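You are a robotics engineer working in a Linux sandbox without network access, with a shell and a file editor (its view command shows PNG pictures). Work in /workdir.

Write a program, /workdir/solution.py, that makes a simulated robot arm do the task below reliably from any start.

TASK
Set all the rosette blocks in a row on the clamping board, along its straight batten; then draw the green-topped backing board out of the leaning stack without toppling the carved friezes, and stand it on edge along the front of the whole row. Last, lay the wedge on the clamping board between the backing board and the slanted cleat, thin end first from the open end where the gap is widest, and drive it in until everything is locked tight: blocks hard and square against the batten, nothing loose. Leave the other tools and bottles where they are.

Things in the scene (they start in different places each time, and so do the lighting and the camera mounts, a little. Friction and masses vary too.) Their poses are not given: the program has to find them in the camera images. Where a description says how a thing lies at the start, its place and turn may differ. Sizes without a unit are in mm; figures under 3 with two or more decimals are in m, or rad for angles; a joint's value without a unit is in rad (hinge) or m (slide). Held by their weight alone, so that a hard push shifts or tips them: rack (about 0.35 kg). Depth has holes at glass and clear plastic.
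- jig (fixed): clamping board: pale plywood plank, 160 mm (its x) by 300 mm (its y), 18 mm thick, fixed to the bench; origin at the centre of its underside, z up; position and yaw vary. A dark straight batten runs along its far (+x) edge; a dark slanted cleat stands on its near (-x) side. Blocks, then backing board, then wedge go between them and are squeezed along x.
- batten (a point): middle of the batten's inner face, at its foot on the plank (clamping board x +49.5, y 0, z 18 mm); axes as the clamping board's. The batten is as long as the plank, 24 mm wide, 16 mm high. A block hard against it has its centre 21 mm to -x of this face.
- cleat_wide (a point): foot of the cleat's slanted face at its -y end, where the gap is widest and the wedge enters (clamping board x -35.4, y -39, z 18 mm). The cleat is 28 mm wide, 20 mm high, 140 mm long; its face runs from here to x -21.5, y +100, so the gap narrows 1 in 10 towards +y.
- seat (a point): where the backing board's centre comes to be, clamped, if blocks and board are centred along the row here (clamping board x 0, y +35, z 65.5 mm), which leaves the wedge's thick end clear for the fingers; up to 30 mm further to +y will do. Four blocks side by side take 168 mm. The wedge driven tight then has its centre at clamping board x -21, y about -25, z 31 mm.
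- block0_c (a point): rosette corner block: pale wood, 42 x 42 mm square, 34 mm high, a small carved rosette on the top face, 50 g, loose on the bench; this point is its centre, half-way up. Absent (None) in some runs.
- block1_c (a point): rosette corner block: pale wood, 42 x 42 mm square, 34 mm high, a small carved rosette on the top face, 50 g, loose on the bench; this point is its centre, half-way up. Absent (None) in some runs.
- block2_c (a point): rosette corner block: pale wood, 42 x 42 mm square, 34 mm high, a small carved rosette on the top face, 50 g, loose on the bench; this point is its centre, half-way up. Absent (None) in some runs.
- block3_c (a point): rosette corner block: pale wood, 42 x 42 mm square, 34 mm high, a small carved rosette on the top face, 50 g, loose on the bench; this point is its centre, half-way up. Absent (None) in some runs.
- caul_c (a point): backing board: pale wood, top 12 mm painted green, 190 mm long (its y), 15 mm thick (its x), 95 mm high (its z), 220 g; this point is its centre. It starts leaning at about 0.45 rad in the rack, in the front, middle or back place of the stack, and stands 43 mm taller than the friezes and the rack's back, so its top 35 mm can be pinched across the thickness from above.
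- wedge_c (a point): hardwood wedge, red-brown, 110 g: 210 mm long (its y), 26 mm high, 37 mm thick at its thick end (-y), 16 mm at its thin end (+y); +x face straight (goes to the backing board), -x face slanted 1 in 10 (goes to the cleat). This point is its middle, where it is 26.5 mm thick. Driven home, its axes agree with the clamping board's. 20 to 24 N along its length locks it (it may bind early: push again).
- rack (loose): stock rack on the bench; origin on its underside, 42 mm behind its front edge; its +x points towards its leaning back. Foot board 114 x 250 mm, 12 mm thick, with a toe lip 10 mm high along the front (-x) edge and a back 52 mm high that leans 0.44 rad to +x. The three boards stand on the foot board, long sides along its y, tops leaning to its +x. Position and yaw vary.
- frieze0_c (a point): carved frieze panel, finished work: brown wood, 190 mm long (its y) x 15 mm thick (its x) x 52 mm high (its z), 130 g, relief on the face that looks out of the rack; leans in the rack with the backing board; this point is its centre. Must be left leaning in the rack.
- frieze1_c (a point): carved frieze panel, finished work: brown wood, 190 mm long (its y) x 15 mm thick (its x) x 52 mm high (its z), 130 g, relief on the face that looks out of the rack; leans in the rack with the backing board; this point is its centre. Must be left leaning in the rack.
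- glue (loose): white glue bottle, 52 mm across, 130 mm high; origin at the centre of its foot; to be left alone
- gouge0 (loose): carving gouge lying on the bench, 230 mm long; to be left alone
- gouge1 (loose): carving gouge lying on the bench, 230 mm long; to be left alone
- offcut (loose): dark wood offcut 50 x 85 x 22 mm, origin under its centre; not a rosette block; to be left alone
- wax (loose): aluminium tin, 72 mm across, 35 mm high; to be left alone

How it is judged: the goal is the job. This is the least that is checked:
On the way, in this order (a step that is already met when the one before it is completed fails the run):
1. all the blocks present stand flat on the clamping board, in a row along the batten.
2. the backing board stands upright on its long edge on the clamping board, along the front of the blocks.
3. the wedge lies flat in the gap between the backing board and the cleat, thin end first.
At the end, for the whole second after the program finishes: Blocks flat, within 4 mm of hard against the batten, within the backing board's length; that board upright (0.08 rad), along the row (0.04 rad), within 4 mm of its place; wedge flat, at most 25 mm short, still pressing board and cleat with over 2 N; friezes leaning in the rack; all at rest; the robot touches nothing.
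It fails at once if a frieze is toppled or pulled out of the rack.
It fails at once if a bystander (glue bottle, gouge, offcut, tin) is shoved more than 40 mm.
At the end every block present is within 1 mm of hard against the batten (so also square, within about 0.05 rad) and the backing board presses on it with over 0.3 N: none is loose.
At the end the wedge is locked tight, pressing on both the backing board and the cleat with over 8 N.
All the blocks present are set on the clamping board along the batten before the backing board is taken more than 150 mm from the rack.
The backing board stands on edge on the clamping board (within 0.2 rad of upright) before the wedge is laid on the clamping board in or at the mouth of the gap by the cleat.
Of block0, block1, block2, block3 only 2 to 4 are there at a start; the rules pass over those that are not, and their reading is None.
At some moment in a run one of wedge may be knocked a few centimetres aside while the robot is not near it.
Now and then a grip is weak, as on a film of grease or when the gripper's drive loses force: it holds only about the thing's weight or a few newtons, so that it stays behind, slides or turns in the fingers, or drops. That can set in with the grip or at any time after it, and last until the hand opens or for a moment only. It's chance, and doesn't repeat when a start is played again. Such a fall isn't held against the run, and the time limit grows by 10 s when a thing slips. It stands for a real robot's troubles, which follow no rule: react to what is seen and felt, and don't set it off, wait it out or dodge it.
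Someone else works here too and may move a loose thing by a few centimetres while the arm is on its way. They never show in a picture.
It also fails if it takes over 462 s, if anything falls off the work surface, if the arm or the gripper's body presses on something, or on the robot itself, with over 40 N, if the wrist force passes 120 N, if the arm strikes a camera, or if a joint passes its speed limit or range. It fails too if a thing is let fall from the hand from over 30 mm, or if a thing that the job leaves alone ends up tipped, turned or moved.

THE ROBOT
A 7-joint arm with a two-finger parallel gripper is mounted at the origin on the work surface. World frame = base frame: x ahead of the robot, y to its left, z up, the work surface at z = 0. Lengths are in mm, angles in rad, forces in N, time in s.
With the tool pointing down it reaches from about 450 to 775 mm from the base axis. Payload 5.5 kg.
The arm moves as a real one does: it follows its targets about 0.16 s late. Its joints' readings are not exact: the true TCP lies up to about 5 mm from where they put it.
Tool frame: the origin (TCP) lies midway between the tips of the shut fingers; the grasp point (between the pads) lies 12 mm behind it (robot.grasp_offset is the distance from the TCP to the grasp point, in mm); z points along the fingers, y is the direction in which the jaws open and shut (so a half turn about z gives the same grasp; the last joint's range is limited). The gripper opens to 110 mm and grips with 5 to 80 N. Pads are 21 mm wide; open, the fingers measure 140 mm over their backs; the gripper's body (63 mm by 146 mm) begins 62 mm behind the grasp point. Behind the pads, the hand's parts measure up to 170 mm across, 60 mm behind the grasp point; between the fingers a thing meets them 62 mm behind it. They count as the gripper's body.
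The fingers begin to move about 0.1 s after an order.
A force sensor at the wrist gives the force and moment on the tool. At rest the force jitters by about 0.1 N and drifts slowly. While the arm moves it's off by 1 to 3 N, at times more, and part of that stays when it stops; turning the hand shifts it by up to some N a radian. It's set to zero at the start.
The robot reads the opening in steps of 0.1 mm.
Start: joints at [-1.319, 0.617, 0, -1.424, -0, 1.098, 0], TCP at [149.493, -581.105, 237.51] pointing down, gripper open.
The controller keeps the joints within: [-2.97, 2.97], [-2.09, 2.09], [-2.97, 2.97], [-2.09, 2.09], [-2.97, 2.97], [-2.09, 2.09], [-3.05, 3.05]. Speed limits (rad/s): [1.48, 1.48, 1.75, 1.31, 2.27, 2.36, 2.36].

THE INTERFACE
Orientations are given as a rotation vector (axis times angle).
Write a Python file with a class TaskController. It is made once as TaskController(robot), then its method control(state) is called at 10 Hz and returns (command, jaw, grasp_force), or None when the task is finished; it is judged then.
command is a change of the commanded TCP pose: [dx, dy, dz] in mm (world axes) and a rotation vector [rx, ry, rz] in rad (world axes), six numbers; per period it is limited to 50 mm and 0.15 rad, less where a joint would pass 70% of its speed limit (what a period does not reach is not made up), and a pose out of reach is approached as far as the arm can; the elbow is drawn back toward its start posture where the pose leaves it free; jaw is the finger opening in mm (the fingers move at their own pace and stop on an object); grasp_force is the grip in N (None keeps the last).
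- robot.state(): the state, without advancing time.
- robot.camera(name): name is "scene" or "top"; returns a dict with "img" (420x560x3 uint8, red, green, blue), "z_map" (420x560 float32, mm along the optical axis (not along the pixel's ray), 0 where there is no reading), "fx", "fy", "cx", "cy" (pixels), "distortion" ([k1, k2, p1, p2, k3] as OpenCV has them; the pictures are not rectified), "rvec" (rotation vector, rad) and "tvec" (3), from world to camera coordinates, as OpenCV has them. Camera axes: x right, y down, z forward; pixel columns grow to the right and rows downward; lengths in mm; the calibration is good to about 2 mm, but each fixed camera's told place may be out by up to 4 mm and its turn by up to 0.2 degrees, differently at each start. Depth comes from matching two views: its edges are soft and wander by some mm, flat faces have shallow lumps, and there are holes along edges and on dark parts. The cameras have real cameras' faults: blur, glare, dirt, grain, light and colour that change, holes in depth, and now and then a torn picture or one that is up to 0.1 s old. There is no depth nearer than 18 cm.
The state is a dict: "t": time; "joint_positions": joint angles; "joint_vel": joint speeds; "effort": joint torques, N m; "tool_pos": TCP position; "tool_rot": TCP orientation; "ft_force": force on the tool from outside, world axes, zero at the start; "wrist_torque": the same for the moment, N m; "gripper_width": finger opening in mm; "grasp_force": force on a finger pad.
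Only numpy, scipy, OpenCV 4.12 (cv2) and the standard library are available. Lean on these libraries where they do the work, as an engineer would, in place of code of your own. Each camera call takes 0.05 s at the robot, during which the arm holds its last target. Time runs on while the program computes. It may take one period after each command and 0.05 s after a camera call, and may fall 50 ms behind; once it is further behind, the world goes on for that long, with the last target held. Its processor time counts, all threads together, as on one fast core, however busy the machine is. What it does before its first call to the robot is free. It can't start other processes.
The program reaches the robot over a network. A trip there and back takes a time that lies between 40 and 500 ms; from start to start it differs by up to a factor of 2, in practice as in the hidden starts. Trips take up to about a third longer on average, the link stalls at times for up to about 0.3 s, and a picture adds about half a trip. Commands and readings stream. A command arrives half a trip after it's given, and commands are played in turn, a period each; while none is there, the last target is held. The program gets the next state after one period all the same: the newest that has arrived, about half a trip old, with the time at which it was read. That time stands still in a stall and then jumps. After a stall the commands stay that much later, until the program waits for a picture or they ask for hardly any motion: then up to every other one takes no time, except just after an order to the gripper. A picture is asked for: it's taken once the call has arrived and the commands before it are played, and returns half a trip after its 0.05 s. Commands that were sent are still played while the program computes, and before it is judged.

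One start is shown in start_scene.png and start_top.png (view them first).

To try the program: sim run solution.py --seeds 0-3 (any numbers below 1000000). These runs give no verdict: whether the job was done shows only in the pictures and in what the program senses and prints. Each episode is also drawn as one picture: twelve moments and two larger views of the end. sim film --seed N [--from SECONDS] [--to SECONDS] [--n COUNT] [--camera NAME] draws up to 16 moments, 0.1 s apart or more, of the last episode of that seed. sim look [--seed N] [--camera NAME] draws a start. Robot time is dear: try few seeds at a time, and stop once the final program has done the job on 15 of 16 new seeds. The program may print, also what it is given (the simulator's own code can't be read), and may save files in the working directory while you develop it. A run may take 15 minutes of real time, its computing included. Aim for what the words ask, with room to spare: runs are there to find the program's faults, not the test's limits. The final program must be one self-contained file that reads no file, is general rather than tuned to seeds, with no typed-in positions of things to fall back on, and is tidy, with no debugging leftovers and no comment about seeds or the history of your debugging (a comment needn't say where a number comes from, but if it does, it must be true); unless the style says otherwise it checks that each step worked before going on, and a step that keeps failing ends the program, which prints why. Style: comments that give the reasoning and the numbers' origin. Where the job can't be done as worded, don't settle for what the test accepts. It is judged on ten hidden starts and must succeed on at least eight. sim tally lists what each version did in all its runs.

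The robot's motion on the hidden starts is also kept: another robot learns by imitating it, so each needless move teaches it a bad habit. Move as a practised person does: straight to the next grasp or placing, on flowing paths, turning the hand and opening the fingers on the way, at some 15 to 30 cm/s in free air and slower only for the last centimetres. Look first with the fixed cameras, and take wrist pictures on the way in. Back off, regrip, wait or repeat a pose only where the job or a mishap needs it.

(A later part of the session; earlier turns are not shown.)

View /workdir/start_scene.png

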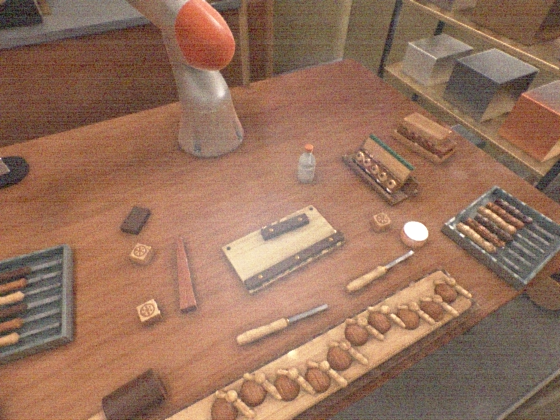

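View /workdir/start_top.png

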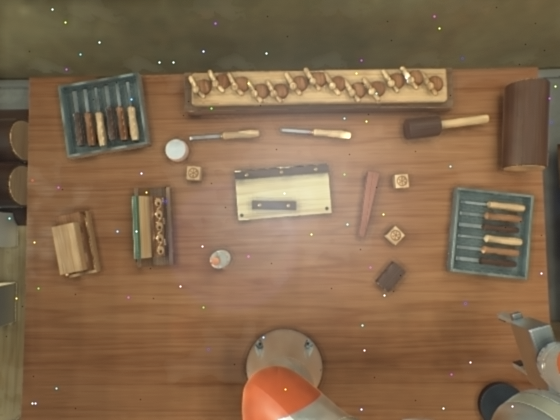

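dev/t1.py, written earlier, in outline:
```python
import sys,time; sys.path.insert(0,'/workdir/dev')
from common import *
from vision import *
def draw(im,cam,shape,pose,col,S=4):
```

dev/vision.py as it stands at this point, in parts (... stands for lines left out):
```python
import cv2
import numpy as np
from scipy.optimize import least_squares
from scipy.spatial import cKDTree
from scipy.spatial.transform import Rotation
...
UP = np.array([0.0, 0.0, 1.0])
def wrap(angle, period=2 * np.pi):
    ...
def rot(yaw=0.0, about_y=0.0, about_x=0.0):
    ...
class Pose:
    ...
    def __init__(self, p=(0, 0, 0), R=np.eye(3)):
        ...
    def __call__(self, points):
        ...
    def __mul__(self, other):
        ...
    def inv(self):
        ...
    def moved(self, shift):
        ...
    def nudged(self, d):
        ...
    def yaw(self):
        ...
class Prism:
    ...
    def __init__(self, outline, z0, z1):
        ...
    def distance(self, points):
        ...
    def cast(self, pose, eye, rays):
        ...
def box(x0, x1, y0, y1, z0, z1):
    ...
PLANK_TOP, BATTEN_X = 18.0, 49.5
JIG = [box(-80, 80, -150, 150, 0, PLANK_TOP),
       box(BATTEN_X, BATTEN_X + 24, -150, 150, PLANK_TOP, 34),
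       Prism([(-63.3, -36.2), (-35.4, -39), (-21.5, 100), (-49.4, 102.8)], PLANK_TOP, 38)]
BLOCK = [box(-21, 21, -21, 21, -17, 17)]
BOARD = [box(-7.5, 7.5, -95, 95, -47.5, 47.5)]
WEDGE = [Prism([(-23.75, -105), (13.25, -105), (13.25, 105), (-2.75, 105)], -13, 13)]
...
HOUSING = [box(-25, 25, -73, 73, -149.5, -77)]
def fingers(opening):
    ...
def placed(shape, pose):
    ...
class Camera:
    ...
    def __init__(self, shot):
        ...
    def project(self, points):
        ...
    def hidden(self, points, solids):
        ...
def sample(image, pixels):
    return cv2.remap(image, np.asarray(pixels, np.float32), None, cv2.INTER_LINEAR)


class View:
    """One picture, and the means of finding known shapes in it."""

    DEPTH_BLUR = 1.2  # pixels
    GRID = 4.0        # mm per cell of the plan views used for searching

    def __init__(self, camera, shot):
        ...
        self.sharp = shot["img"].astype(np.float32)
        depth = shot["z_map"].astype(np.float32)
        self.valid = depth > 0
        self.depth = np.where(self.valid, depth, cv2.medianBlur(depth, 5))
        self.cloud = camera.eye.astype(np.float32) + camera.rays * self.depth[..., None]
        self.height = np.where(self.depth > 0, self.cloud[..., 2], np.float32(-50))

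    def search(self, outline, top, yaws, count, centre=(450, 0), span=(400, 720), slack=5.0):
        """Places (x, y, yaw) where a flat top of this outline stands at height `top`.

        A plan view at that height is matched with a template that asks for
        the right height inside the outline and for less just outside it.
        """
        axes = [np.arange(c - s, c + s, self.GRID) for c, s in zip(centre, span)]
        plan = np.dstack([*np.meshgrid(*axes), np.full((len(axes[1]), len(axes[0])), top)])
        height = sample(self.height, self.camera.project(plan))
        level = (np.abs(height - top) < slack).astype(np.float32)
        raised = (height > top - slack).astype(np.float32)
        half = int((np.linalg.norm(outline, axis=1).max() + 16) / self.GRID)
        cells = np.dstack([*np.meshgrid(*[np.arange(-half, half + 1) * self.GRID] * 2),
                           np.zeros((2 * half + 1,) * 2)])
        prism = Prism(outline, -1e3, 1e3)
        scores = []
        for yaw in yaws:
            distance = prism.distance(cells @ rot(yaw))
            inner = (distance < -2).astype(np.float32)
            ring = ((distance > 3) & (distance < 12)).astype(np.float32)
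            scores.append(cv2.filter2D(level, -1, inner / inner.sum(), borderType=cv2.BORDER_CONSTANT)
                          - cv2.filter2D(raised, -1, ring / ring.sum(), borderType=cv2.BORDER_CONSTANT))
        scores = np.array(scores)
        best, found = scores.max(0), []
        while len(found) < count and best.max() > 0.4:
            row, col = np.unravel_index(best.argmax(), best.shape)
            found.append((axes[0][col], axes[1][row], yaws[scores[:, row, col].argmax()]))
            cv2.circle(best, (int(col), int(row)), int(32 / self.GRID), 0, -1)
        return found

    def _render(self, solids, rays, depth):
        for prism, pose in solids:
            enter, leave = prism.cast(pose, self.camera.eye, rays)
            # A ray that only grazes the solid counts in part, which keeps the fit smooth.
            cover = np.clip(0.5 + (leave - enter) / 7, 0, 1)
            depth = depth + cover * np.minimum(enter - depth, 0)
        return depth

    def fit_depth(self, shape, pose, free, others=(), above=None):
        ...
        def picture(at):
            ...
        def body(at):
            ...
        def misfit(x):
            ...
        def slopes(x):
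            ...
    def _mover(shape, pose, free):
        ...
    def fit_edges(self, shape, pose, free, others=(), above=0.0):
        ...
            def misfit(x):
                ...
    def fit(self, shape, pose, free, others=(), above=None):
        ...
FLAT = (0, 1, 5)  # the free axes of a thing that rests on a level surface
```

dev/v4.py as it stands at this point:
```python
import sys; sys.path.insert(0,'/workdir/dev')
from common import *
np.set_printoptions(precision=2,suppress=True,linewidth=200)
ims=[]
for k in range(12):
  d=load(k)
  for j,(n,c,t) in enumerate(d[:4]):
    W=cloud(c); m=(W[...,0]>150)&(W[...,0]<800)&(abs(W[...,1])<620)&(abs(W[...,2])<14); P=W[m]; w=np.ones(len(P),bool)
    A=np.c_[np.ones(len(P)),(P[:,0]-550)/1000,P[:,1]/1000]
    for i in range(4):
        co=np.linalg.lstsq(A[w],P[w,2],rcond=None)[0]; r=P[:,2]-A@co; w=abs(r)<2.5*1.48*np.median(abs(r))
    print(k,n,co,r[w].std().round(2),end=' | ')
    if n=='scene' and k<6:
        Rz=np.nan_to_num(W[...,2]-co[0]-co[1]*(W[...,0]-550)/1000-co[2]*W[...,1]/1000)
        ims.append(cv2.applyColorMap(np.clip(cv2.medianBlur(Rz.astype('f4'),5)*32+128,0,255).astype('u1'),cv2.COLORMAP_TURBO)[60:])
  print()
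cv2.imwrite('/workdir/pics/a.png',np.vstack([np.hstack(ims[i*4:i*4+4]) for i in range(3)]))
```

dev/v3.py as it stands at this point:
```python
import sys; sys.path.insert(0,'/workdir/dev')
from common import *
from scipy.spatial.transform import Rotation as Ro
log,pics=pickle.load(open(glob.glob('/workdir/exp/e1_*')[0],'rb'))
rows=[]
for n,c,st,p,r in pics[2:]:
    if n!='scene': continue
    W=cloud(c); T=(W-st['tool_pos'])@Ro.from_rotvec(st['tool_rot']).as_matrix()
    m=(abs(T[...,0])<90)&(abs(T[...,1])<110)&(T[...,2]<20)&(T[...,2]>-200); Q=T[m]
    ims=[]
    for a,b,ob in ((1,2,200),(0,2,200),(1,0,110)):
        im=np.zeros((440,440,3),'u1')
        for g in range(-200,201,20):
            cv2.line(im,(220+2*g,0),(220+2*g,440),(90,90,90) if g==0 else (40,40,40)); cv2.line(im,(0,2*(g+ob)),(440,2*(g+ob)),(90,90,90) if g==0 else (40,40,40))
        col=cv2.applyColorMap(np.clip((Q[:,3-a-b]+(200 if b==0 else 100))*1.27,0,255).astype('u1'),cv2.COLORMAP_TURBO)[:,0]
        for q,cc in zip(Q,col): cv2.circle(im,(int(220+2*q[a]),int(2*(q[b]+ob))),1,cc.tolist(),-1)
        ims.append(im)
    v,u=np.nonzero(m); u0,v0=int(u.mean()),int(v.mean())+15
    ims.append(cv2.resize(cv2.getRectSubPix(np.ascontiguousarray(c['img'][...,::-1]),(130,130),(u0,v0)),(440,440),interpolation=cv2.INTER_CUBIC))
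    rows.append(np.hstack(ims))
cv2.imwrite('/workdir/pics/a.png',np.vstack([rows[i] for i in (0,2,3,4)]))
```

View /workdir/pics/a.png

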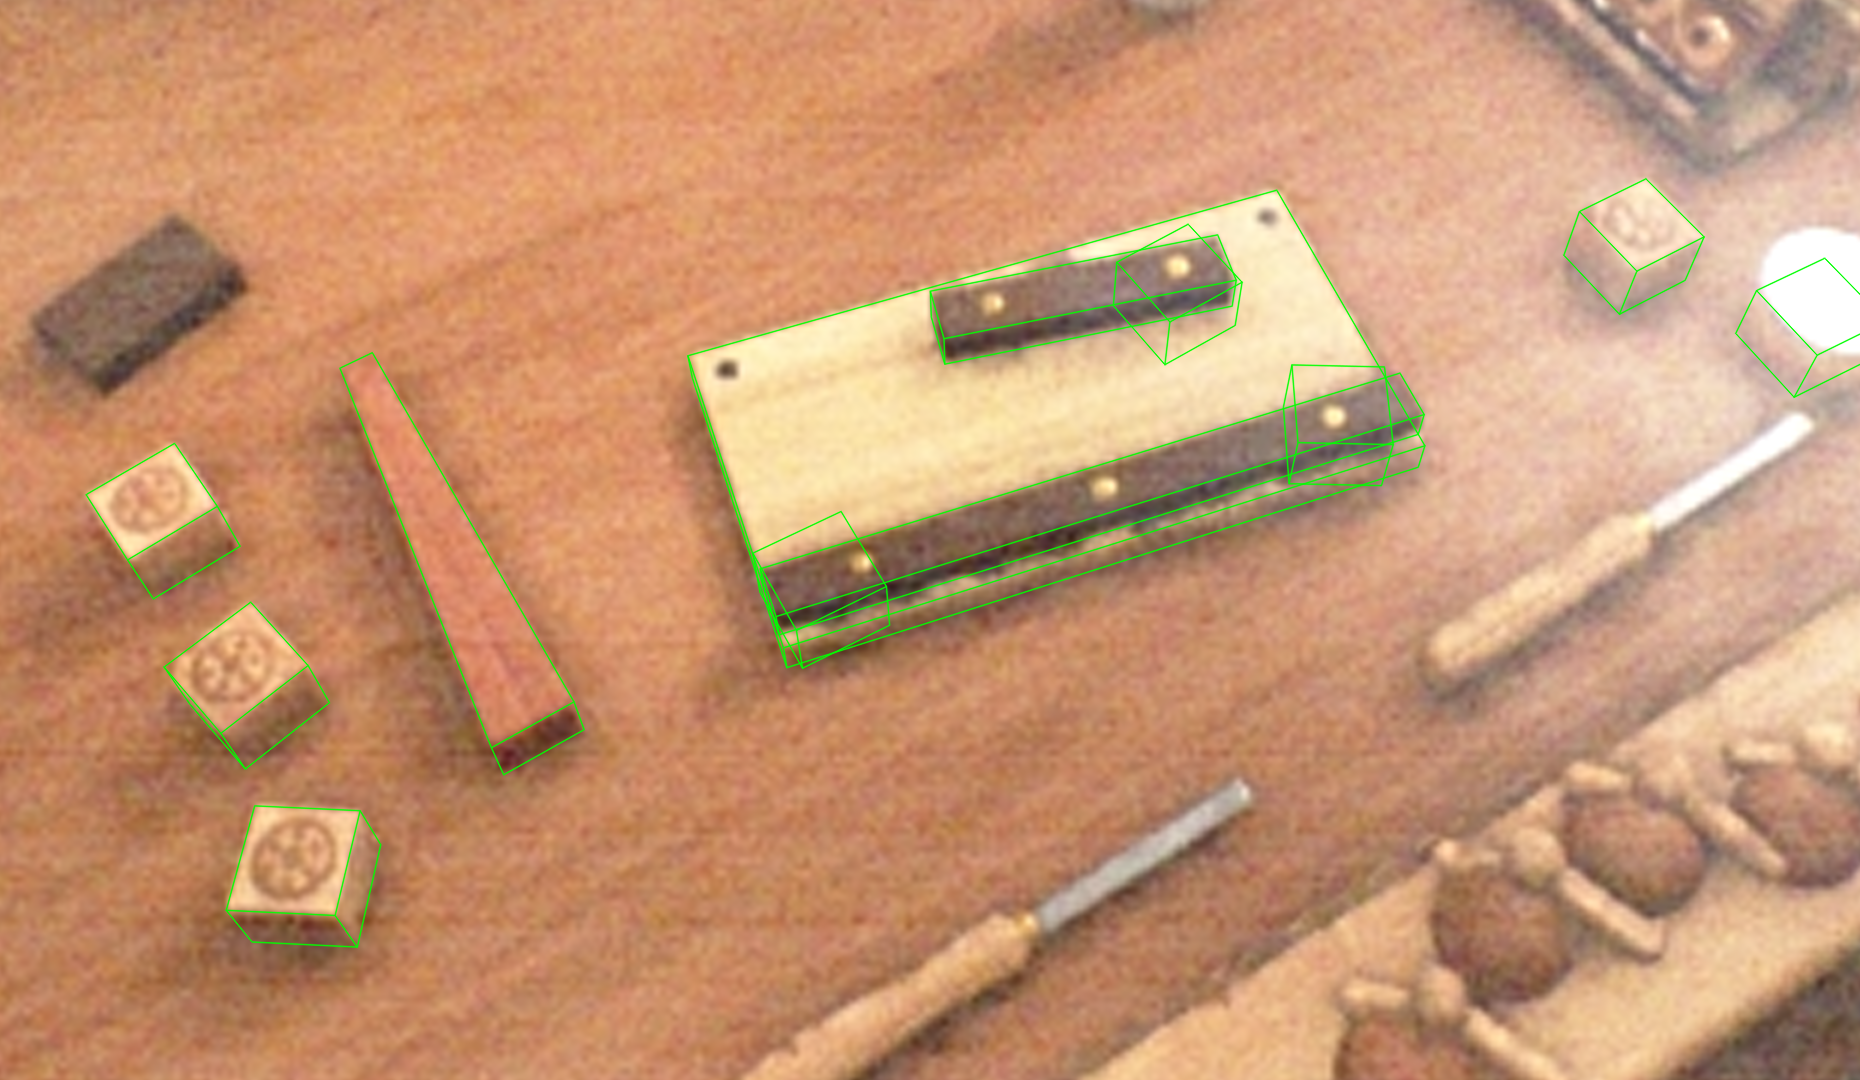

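```bash
cd /workdir; python3 - <<'E'
s=open('dev/vision.py').read()
a=s.index('    def search('); b=s.index('    def _render')
s=s[:a]+'''    def search(self, outline, top, yaws, cell, least):
        """Places (x, y, yaw), best first, where a flat top of this outline stands at height `top`.

        A plan view at that height, with `cell` mm to the pixel, is matched with a template
        that asks for the right height inside the outline and for less just outside it.
        """
        axes = [np.arange(100, 860, cell), np.arange(-760, 760, cell)]
        plan = np.dstack([*np.meshgrid(*axes), np.full((len(axes[1]), len(axes[0])), top)])
        height = sample(self.height, self.camera.project(plan))
        level = (np.abs(height - top) < 5.5).astype(np.float32)
        raised = (height > top - 5.5).astype(np.float32)
        half = int((np.linalg.norm(outline, axis=1).max() + 16) / cell)
        cells = np.dstack([*np.meshgrid(*[np.arange(-half, half + 1) * cell] * 2),
                           np.zeros((2 * half + 1,) * 2)])
        prism = Prism(outline, -1e3, 1e3)
        scores = []
        for yaw in yaws:
            distance = prism.distance(cells @ rot(yaw))
            inner = (distance < -2).astype(np.float32)
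            ring = ((distance > 3) & (distance < 12)).astype(np.float32)
            scores.append(cv2.filter2D(level, -1, inner / inner.sum(), borderType=cv2.BORDER_CONSTANT)
                          - cv2.filter2D(raised, -1, ring / ring.sum(), borderType=cv2.BORDER_CONSTANT))
        scores = np.array(scores)
        best, found = scores.max(0), []
        while len(found) < 12 and best.max() > least:
            row, col = np.unravel_index(best.argmax(), best.shape)
            found.append((axes[0][col], axes[1][row], yaws[scores[:, row, col].argmax()], best.max()))
            cv2.circle(best, (int(col), int(row)), int(max(32, half * cell / 2) / cell), 0, -1)
        return found

    def green_strips(self):
        """Pixel masks of the green patches on the bench, largest first."""
        red, green, blue = np.moveaxis(cv2.blur(self.colour, (2, 2)), 2, 0)
        total = red + green + blue + 30
        mask = ((green - red) / total > 0.015) & ((green - blue) / total > -0.01) & (self.height > 3) & (self.height < 260)
        count, labels, stats, _ = cv2.connectedComponentsWithStats(
            cv2.morphologyEx(mask.astype(np.uint8), cv2.MORPH_CLOSE, np.ones((3, 3), np.uint8)))
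        order = 1 + np.argsort(-stats[1:, cv2.CC_STAT_AREA])
        return [labels == k for k in order[:12] if stats[k, cv2.CC_STAT_AREA] > 30]

'''+s[b:]
s=s.replace("    GRID = 4.0        # mm per cell of the plan views used for searching\n","")
open('dev/vision.py','w').write(s)
E
cat > dev/t2.py <<'E'
from t1 import *
ims=[]
for k in range(12):
    d=load(k); cam=Camera(d[1][1]); V=View(cam,d[1][1]); t0=time.process_time()
    J=V.search(JIG[0].outline,18,np.arange(-1.5,1.5,.15),8,.1)
    t1=time.process_time()
    B=V.search(BLOCK[0].outline,34,np.arange(0,1.57,.26),4,.3)
    t2=time.process_time()
    Wd=V.search(box(-13,13,-105,105,0,1).outline,26,np.arange(0,3.14,.13),5,.2)
    t3=time.process_time()
    print(k,np.diff([t0,t1,t2,t3]),'J',np.array([j[3] for j in J]),'B',np.array([j[3] for j in B]),'W',np.array([j[3] for j in Wd]))
    red, green, blue = np.moveaxis(cv2.blur(V.colour, (2, 2)), 2, 0); g=(green-red)/(red+green+blue+30)
    im=d[1][1]['img'][...,::-1].copy()
    for m in V.green_strips():
        print('    ',m.sum(),np.median(V.cloud[m],0),np.percentile(g[m],80).round(3)); im[m]=(255,0,255)
    ims.append(cv2.resize(im[90:250,310:520],None,fx=2.3,fy=2.3))
cv2.imwrite('/workdir/pics/a.png',np.vstack([np.hstack(ims[i*4:i*4+4]) for i in range(3)]))
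log,pics=pickle.load(open(glob.glob('/workdir/exp/e1_*')[0],'rb'))
cam=Camera(pics[0][1]); ims=[]
for n,c,st,p,r in pics:
    if n!='scene': continue
    V=View(cam,c); T=Pose(st['tool_pos'],Rotation.from_rotvec(st['tool_rot']).as_matrix())
    oth=placed(fingers(st['gripper_width']),T)
    p,ag=V.fit_depth(HOUSING,T,(0,1,2),oth); q=V.fit_edges(HOUSING,p,(0,1,2),oth); q2=V.fit_edges(HOUSING,p,(0,1,2,5),oth)
    print(T.p,p.p-T.p,q.p-T.p,ag,wrap(q2.yaw-T.yaw))
    im=cv2.resize(c['img'][...,::-1],None,fx=4,fy=4,interpolation=cv2.INTER_CUBIC); draw(im,cam,HOUSING+fingers(st['gripper_width']),q,(0,255,0))
    ims.append(cv2.getRectSubPix(im,(480,480),tuple(cam.project(q([[0,0,-90]]))[0]*4)))
cv2.imwrite('/workdir/pics/b.png',np.vstack([np.hstack(ims[i*4:i*4+4]) for i in range(2)]))
E
cd dev; python3 t2.py
```

View /workdir/pics/a.png

View /workdir/pics/b.png

```text
0 [0.08 0.07 0.23] J [0.62 0.31 0.29 0.28 0.26 0.24 0.18 0.18 0.17 0.13 0.11 0.11] B [1.   0.96 0.78 0.75 0.74 0.58 0.57 0.51 0.51 0.51 0.49 0.47] W [0.94 0.63 0.61 0.56 0.46 0.45 0.44 0.44 0.4  0.38 0.36 0.34]
     167 [503.64 348.15  98.37] 0.061
1 [0.11 0.08 0.25] J [0.56 0.3  0.25 0.23 0.22 0.21 0.2  0.15 0.15 0.14 0.14 0.12] B [1.   0.98 0.98 0.95 0.73 0.7  0.64 0.6  0.59 0.59 0.56 0.55] W [0.85 0.71 0.64 0.48 0.48 0.44 0.43 0.38 0.37 0.37 0.36 0.36]
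     115 [491.25 444.63  97.36] 0.038
2 [0.07 0.06 0.19] J [0.58 0.29 0.28 0.23 0.16 0.16 0.14 0.14 0.13 0.12 0.11 0.1 ] B [1.   0.98 0.95 0.93 0.78 0.67 0.66 0.58 0.58 0.56 0.54 0.52] W [0.86 0.61 0.59 0.52 0.52 0.44 0.44 0.42 0.42 0.4  0.4  0.4 ]
     78 [423.25 408.48  98.27] 0.044
3 [0.1  0.08 0.2 ] J [0.58 0.27 0.27 0.25 0.21 0.19 0.17 0.16 0.15 0.14 0.12 0.11] B [1.   0.99 0.75 0.74 0.64 0.63 0.6  0.6  0.59 0.55 0.54 0.53] W [0.93 0.61 0.59 0.53 0.42 0.39 0.38 0.38 0.38 0.37 0.36 0.35]
     163 [410.7  351.71  98.63] 0.07
4 [0.09 0.07 0.23] J [0.58 0.34 0.28 0.25 0.17 0.16 0.16 0.15 0.14 0.14 0.12 0.1 ] B [0.99 0.98 0.97 0.96 0.75 0.73 0.68 0.65 0.58 0.54 0.52 0.52] W [0.93 0.6  0.59 0.58 0.46 0.44 0.4  0.39 0.38 0.38 0.36 0.36]
     99 [381.83 438.13  97.45] 0.039
5 [0.08 0.07 0.21] J [0.57 0.3  0.27 0.25 0.23 0.19 0.18 0.12 0.11 0.11 0.11 0.1 ] B [0.99 0.99 0.92 0.8  0.72 0.71 0.67 0.64 0.63 0.58 0.55 0.49] W [0.89 0.63 0.59 0.53 0.43 0.43 0.43 0.42 0.42 0.38 0.37 0.37]
     97 [443.49 512.05  97.75] 0.033
6 [0.09 0.07 0.2 ] J [0.58 0.3  0.29 0.26 0.25 0.15 0.15 0.15 0.14 0.13 0.12 0.11] B [1.   0.99 0.98 0.79 0.68 0.67 0.63 0.6  0.53 0.53 0.52 0.5 ] W [0.95 0.65 0.63 0.59 0.43 0.42 0.39 0.39 0.39 0.38 0.38 0.37]
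     63 [479.27 431.88  98.12] 0.025
7 [0.08 0.08 0.22] J [0.61 0.31 0.26 0.23 0.22 0.2  0.15 0.14 0.12 0.11 0.11 0.11] B [1.   0.99 0.96 0.92 0.78 0.73 0.72 0.65 0.64 0.63 0.59 0.59] W [0.84 0.77 0.64 0.52 0.51 0.48 0.46 0.41 0.4  0.38 0.37 0.37]
8 [0.08 0.06 0.21] J [0.58 0.31 0.29 0.29 0.22 0.18 0.18 0.15 0.14 0.14 0.13 0.12] B [1.   0.97 0.75 0.72 0.71 0.71 0.6  0.59 0.58 0.54 0.54 0.52] W [0.84 0.69 0.63 0.53 0.48 0.43 0.43 0.39 0.38 0.38 0.36 0.35]
     50 [454.54 353.81  97.81] 0.027
9 [0.08 0.06 0.21] J [0.57 0.31 0.28 0.24 0.18 0.17 0.15 0.14 0.14 0.14 0.13 0.12] B [1.   0.98 0.73 0.69 0.63 0.63 0.62 0.57 0.57 0.55 0.54 0.49] W [0.86 0.62 0.55 0.54 0.48 0.41 0.4  0.39 0.38 0.37 0.36 0.36]
     82 [369.22 450.06  97.97] 0.034
     36 [723.55 349.88  33.62] 0.171
10 [0.08 0.06 0.2 ] J [0.62 0.29 0.27 0.26 0.23 0.19 0.17 0.16 0.16 0.12 0.11] B [1.   0.99 0.98 0.75 0.75 0.64 0.63 0.6  0.57 0.57 0.55 0.54] W [0.86 0.62 0.57 0.56 0.47 0.44 0.42 0.41 0.39 0.37 0.36 0.36]
     127 [470.56 416.03  99.02] 0.04
11 [0.08 0.06 0.2 ] J [0.58 0.27 0.24 0.2  0.15 0.15 0.14 0.13 0.13 0.11 0.1 ] B [0.98 0.98 0.97 0.9  0.78 0.78 0.65 0.59 0.59 0.58 0.58 0.58] W [0.88 0.67 0.6  0.57 0.46 0.43 0.41 0.4  0.39 0.39 0.38 0.38]
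     119 [422.56 445.58  99.38] 0.049
[ 149.49 -581.11  237.51] [0. 0. 0.] [0. 0. 0.] 0.0 0.0
[ 519.99 -330.    130.  ] [-1.62  1.38 -4.22] [-1.45  2.95 -4.08] 0.576198347107438 0.001796144249797127
[ 520.   -330.01  130.01] [-1.29  2.05 -4.29] [-2.52  1.91 -7.06] 0.5326576576576577 0.017018418786858724
[ 640.   -199.99  300.  ] [-1.63  1.21 -3.94] [-3.72  2.66 -7.49] 0.7100772408837794 0.007372463199851076
[ 639.99 -200.03  300.01] [-1.13  2.35 -3.65] [-0.37  1.63 -4.71] 0.56398583712696 0.004397373734928323
[559.99  -0.01 110.  ] [-2.28  2.71 -3.4 ] [-1.09  3.25 -4.13] 0.5896726602120793 0.0015435423935401538
[560.   230.   129.99] [-2.08  1.66 -3.63] [-2.93  3.71 -6.18] 0.7738148984198645 0.020643316321563798
[559.98 230.05 130.01] [-0.15  3.43 -2.42] [-0.8   1.66 -5.19] 0.5534738485558157 0.023514011235379773
```

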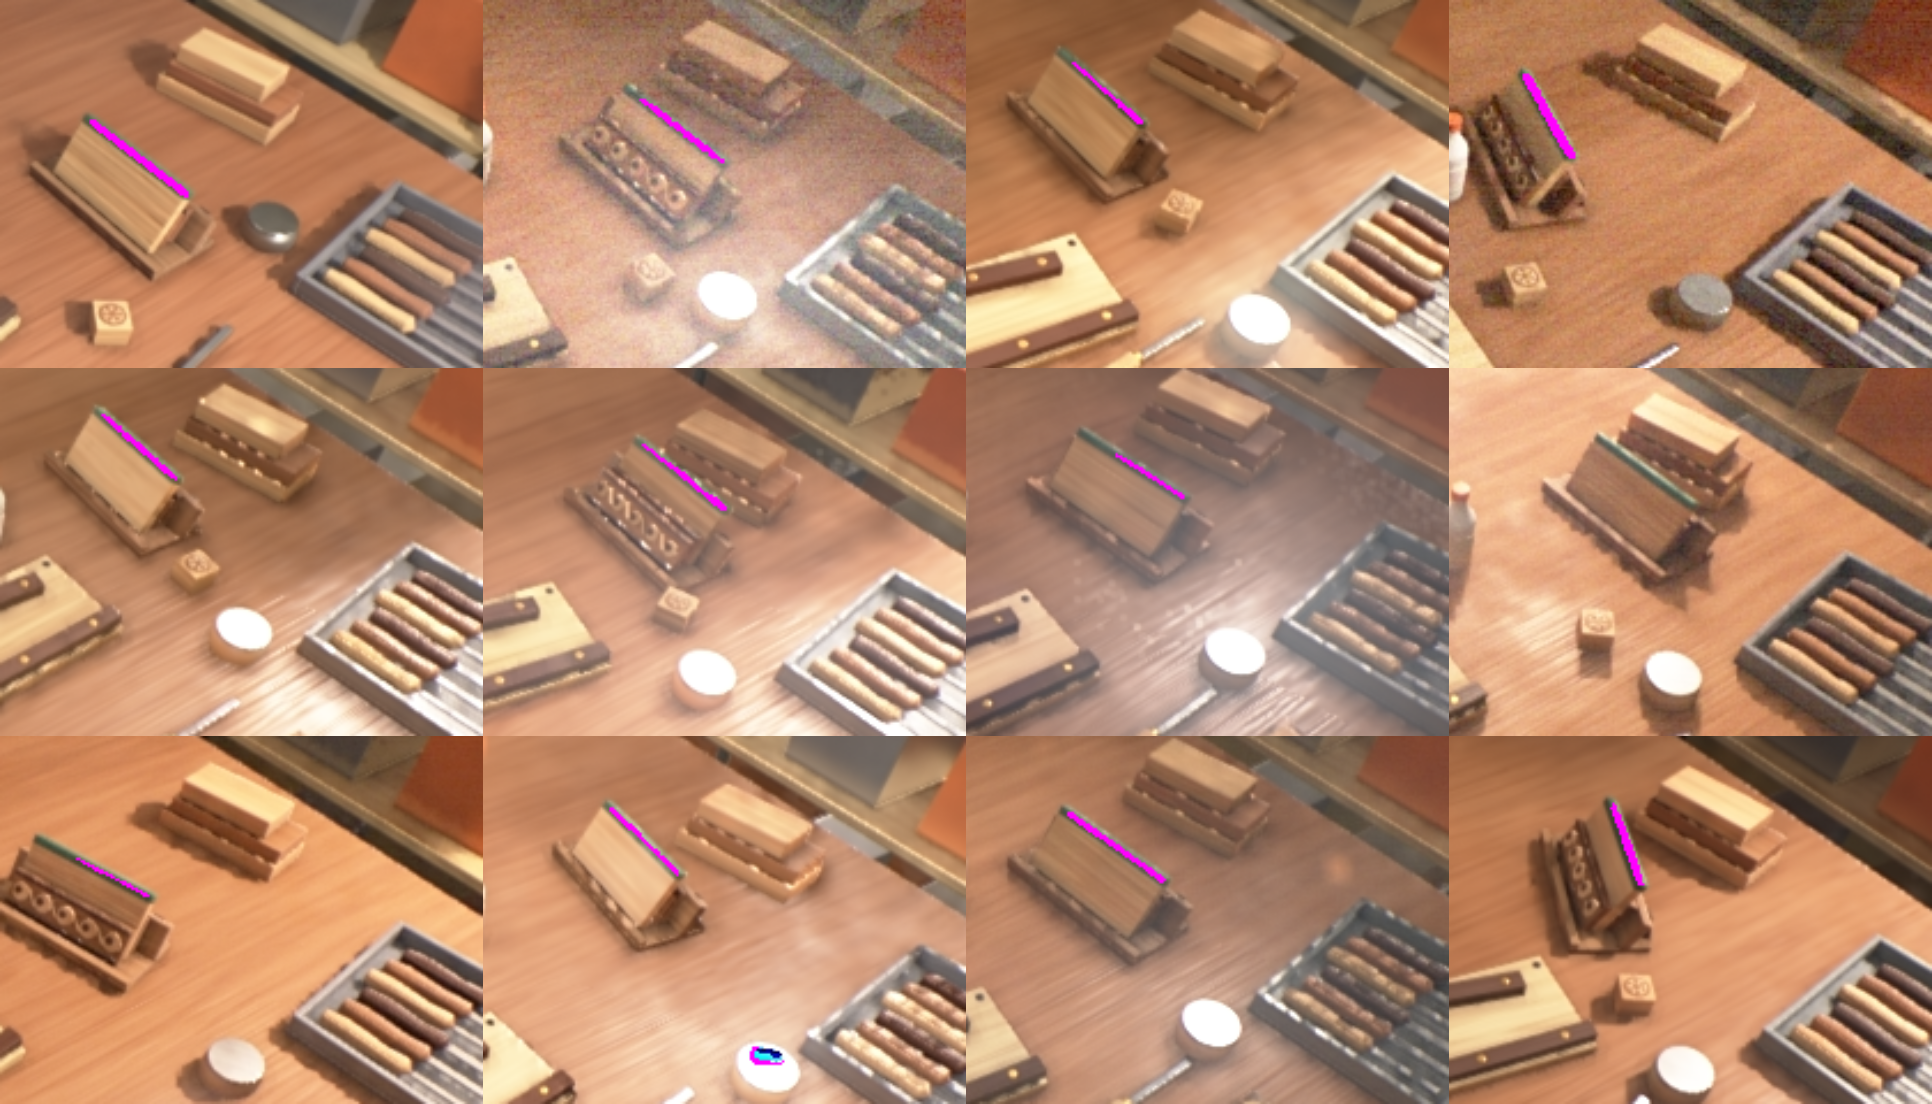

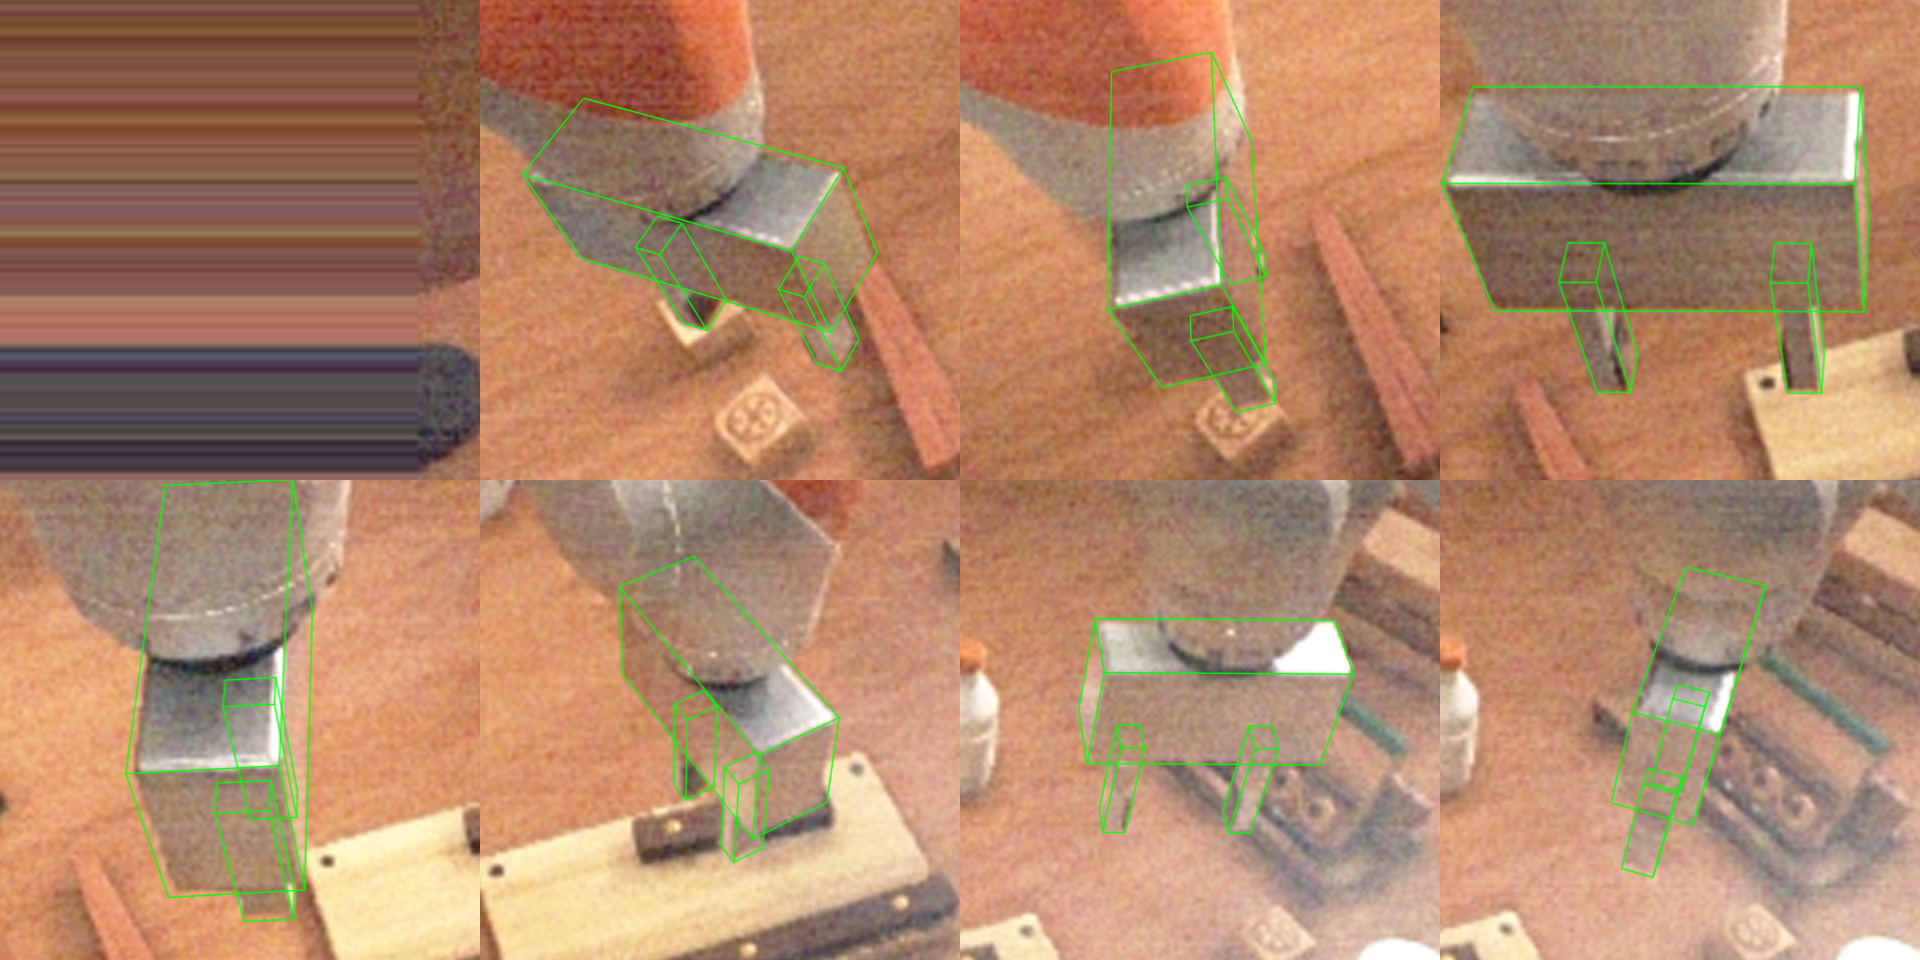

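```bash
cd /workdir/dev; cat > t3.py <<'E'
from t1 import *
ims=[]
for k in range(12):
  d=load(k); cam=Camera(d[1][1])
  for j in (1,3,5):
    V=View(cam,d[j][1]); t0=time.process_time()
    S=V.search(box(-9,9,-95,95,0,1).outline,98,np.arange(0,3.14,.13),5,.2)
    x,y,a,s=S[0]; res=[]
    for aa in (a,a+np.pi):
        P=Pose((x,y,100.8),rot(aa,.45))*Pose((0,0,-47.5))
        P,ag=V.fit_depth(BOARD,P,(0,1,2,5),above=66); res.append((ag,P))
    ags=[r[0] for r in res]; ag,P=max(res,key=lambda r:r[0])
    P,ag=V.fit_depth(BOARD,P,range(6),above=66); Q=V.fit_edges(BOARD,P,range(6),above=66)
    f=lambda P:np.r_[P([0,0,47.5]),100*Rotation.from_matrix(P.R).as_euler('ZYX')]
    print(k,np.array([s[3] for s in S[:3]]),np.array(ags),f(P),f(Q)-f(P),round(ag,2),round(time.process_time()-t0,2))
  im=cv2.resize(d[j][1]['img'][...,::-1],None,fx=5,fy=5,interpolation=cv2.INTER_CUBIC); draw(im,cam,BOARD,Q,(255,0,255),5)
  ims.append(cv2.getRectSubPix(im,(480,480),tuple(cam.project(Q([[0,0,0]]))[0]*5)))
cv2.imwrite('/workdir/pics/a.png',np.vstack([np.hstack(ims[i*4:i*4+4]) for i in range(3)]))
E
python3 t3.py
```

View /workdir/pics/a.png

```text
0 [0.93 0.64 0.58] [0.97 0.52] [491.74 355.79 100.94 160.67  45.88   1.28] [ 2.98 -0.64 -1.29  3.74 -0.28  3.3 ] 0.97 0.46
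0 [0.93 0.59 0.58] [0.96 0.55] [491.7  356.13  99.92 160.72  46.56   2.37] [ -0.23   7.38 -11.57   3.15  26.42   1.42] 0.95 0.4
0 [0.86 0.62 0.58] [0.96 0.54] [491.71 356.68 100.39 161.85  48.36   1.77] [ 2.47 -0.34 -2.49  2.73  1.67  2.42] 0.97 0.42
1 [0.86 0.57 0.57] [0.95 0.47] [477.88 453.15  98.96 161.99  59.7    1.82] [-0.78  0.94 -7.23 -1.65 10.5  -1.65] 0.95 0.28
1 [0.88 0.57 0.55] [0.97 0.59] [476.29 453.09  99.13 159.99  55.95  -0.69] [ 0.11  1.94 -8.16  0.86 13.65  1.32] 0.97 0.27
1 [0.92 0.6  0.57] [0.94 0.49] [477.49 453.11  98.92 161.33  56.18   1.01] [-1.59  1.44 -7.6  -1.18 12.6  -0.88] 0.95 0.3
2 [0.82 0.59 0.55] [0.97 0.56] [387.66 416.15  99.84 155.33  47.94   0.05] [ 1.33 -0.59 -0.49  0.75  0.73  3.79] 0.97 0.29
2 [0.84 0.58 0.56] [0.97 0.57] [386.69 416.36  99.75 154.57  48.89  -0.41] [ 0.54 -0.67 -0.83 -0.16  1.56  2.74] 0.96 0.3
2 [0.84 0.56 0.55] [0.99 0.57] [387.14 415.39  99.79 155.77  45.06  -0.23] [ 1.54 -0.64  0.65  0.82 -1.45  3.65] 0.99 0.28
3 [0.85 0.6  0.57] [0.96 0.5 ] [400.53 361.57 100.02 125.96  52.49  -0.17] [ -0.44  -3.32   3.09  -3.73 -11.11  -0.75] 0.98 0.26
3 [0.83 0.61 0.58] [0.94 0.5 ] [399.36 362.41  99.94 125.25  55.02  -0.29] [ -0.34  -4.21   3.91  -1.47 -13.39   0.97] 0.97 0.26
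3 [0.82 0.58 0.57] [0.95 0.46] [400.28 360.97 101.1  124.44  52.12  -0.63] [-0.14 -2.94  2.31 -2.09 -9.03  0.22] 0.99 0.27
4 [0.86 0.59 0.57] [0.94 0.54] [369.46 444.85 100.46 153.26  48.1    1.01] [  2.86  -5.28   3.01   2.75 -14.88   2.99] 0.96 0.25
4 [0.77 0.56 0.53] [0.94 0.57] [368.62 445.78 100.3  151.97  49.76  -0.11] [ -0.07  -6.8    3.99  -0.92 -17.1    0.36] 0.95 0.26
4 [0.8  0.6  0.59] [0.95 0.57] [369.84 446.55 100.18 152.47  51.75   1.94] [  4.13  -6.91   3.11   5.71 -18.02   3.83] 0.96 0.27
5 [0.77 0.56 0.53] [0.95 0.46] [423.71 522.9  101.93 154.9   57.09   0.19] [-0.33  0.6  -3.38 -0.41  6.34  0.86] 0.95 0.25
5 [0.88 0.56 0.54] [0.98 0.43] [423.9  522.49 102.26 156.7   57.35  -1.21] [-0.89 -1.41 -2.32 -0.72  0.94 -1.26] 0.97 0.3
5 [0.9  0.57 0.57] [0.96 0.48] [421.99 523.71 102.34 157.    58.58  -1.15] [-0.86 -1.76 -3.32 -0.71  1.12 -1.86] 0.94 0.27
6 [0.82 0.61 0.59] [0.94 0.49] [448.02 435.98 101.14 164.39  45.67  -0.11] [-1.25  5.46 -9.71 -0.37 21.75  0.8 ] 0.97 0.27
6 [0.85 0.61 0.54] [0.95 0.42] [447.34 436.25 100.63 163.67  46.05   0.04] [-1.25  5.34 -9.34 -0.01 21.14  0.51] 0.97 0.27
6 [0.79 0.59 0.52] [0.98 0.53] [447.08 436.8   99.92 164.4   46.48  -1.66] [-0.5   5.22 -8.99 -0.75 20.53  2.05] 0.98 0.25
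7 [0.81 0.54 0.51] [0.98 0.61] [453.16 513.36 100.64 157.07  48.3    0.01] [-1.09 -3.25 -0.82  0.11 -3.02  0.43] 0.98 0.23
7 [0.92 0.62 0.56] [0.98 0.62] [453.08 513.77 101.25 157.32  46.21   0.22] [ -0.37  -6.96   3.05  -0.34 -15.83  -0.18] 0.98 0.24
7 [0.8  0.56 0.52] [0.98 0.57] [452.84 513.44 101.1  157.53  47.26  -0.02] [  0.26  -6.69   3.23  -0.25 -15.95   0.28] 0.99 0.26
8 [0.86 0.58 0.56] [0.94 0.53] [424.58 351.83  99.15 186.44  55.66   1.34] [-1.22  2.67 -6.24  0.38 13.04  0.08] 0.96 0.29
8 [0.83 0.55 0.55] [0.94 0.57] [422.3  351.39  99.47 185.58  55.98   3.24] [-2.8   1.85 -6.42 -0.28 12.7  -2.73] 0.95 0.31
8 [0.86 0.61 0.55] [0.96 0.57] [422.5  352.02 100.32 186.52  55.75   1.93] [-2.81  1.06 -7.08 -0.91 12.5  -1.27] 0.95 0.29
9 [0.89 0.61 0.56] [0.95 0.54] [371.74 456.64  99.92 147.32  46.04   0.94] [-2.99 -1.76  0.68 -2.43 -0.96 -0.75] 0.97 0.26
9 [0.86 0.58 0.53] [0.94 0.55] [373.05 458.15  99.82 145.22  49.78  -0.77] [-3.35 -3.49  0.67 -0.79 -1.24  0.5 ] 0.96 0.27
9 [0.91 0.57 0.55] [0.97 0.59] [372.18 458.64  99.17 144.32  51.9    0.26] [ -2.31  -5.23   3.35  -0.05 -10.61   0.8 ] 0.96 0.29
10 [0.9  0.65 0.61] [0.94 0.5 ] [463.84 423.36 101.34 166.62  51.     1.45] [-3.4   2.91 -9.01  1.74 19.61  1.74] 0.96 0.31
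10 [0.85 0.64 0.56] [0.93 0.46] [464.73 423.13 100.41 166.71  50.76   2.26] [-4.96  3.36 -8.32  1.46 19.87  0.88] 0.95 0.41
10 [0.88 0.62 0.6 ] [0.94 0.47] [464.14 423.33 101.71 166.85  49.61   1.71] [-1.23 -3.18 -1.01  0.03 -2.    0.6 ] 0.96 0.37
11 [0.85 0.59 0.57] [0.95 0.4 ] [413.3  455.3   99.98 110.78  51.66   0.66] [-0.47 -1.49  3.03 -2.65 -7.46 -0.37] 0.95 0.26
11 [0.79 0.56 0.55] [0.94 0.48] [414.5  456.35  99.44 111.2   54.7    1.48] [ -1.58  -2.66   3.7   -3.02 -10.46  -1.16] 0.95 0.28
11 [0.83 0.6  0.57] [0.96 0.45] [413.46 455.77  99.64 110.89  51.75   1.52] [-0.96 -1.58  3.04 -2.47 -7.86 -1.  ] 0.96 0.24
```

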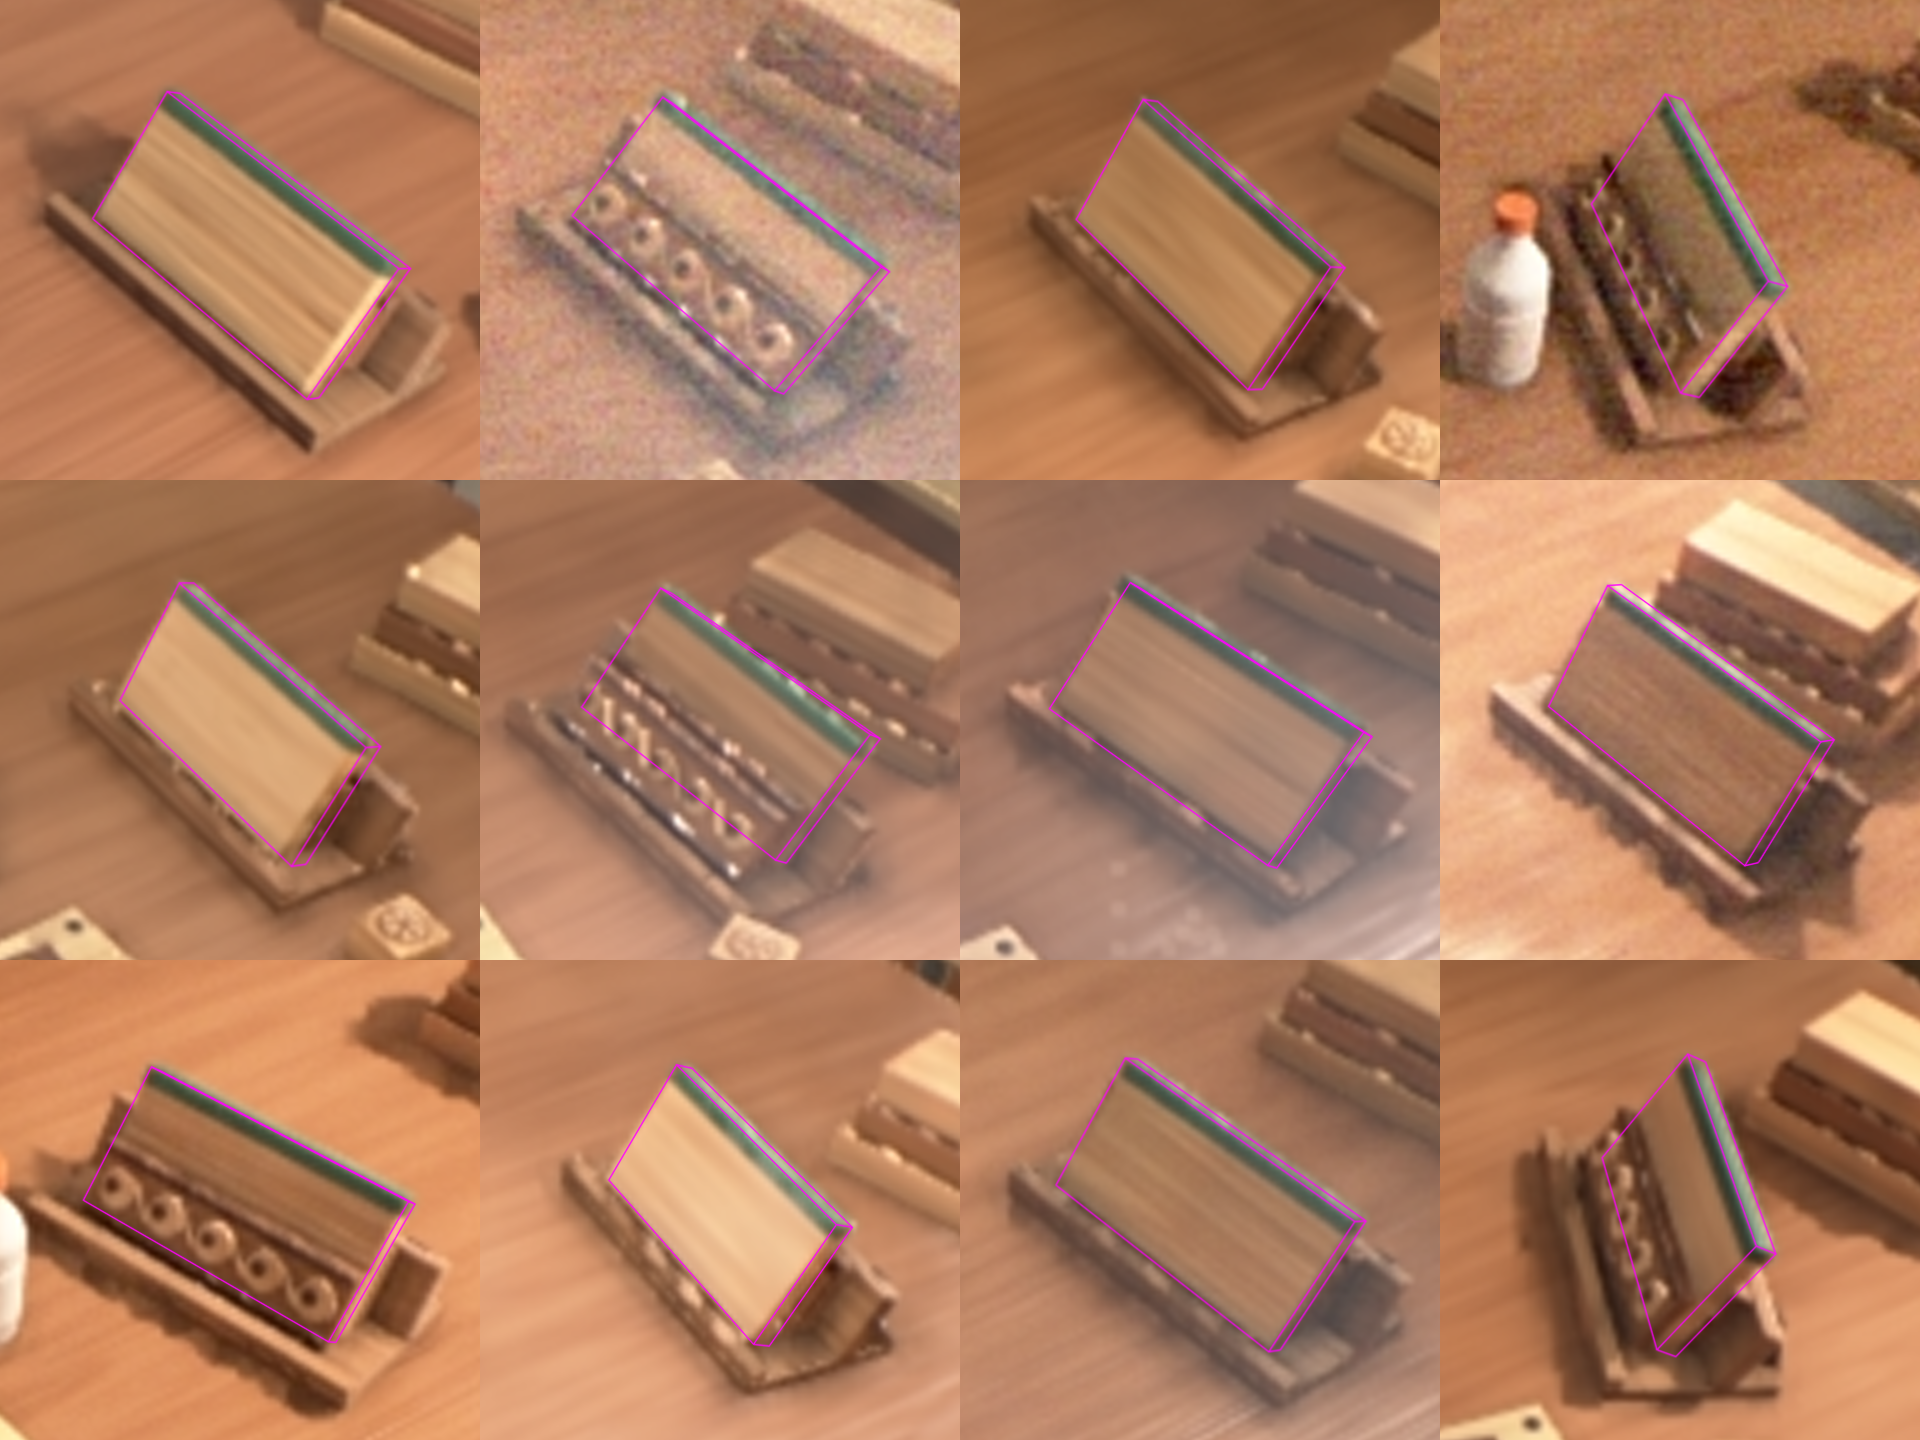

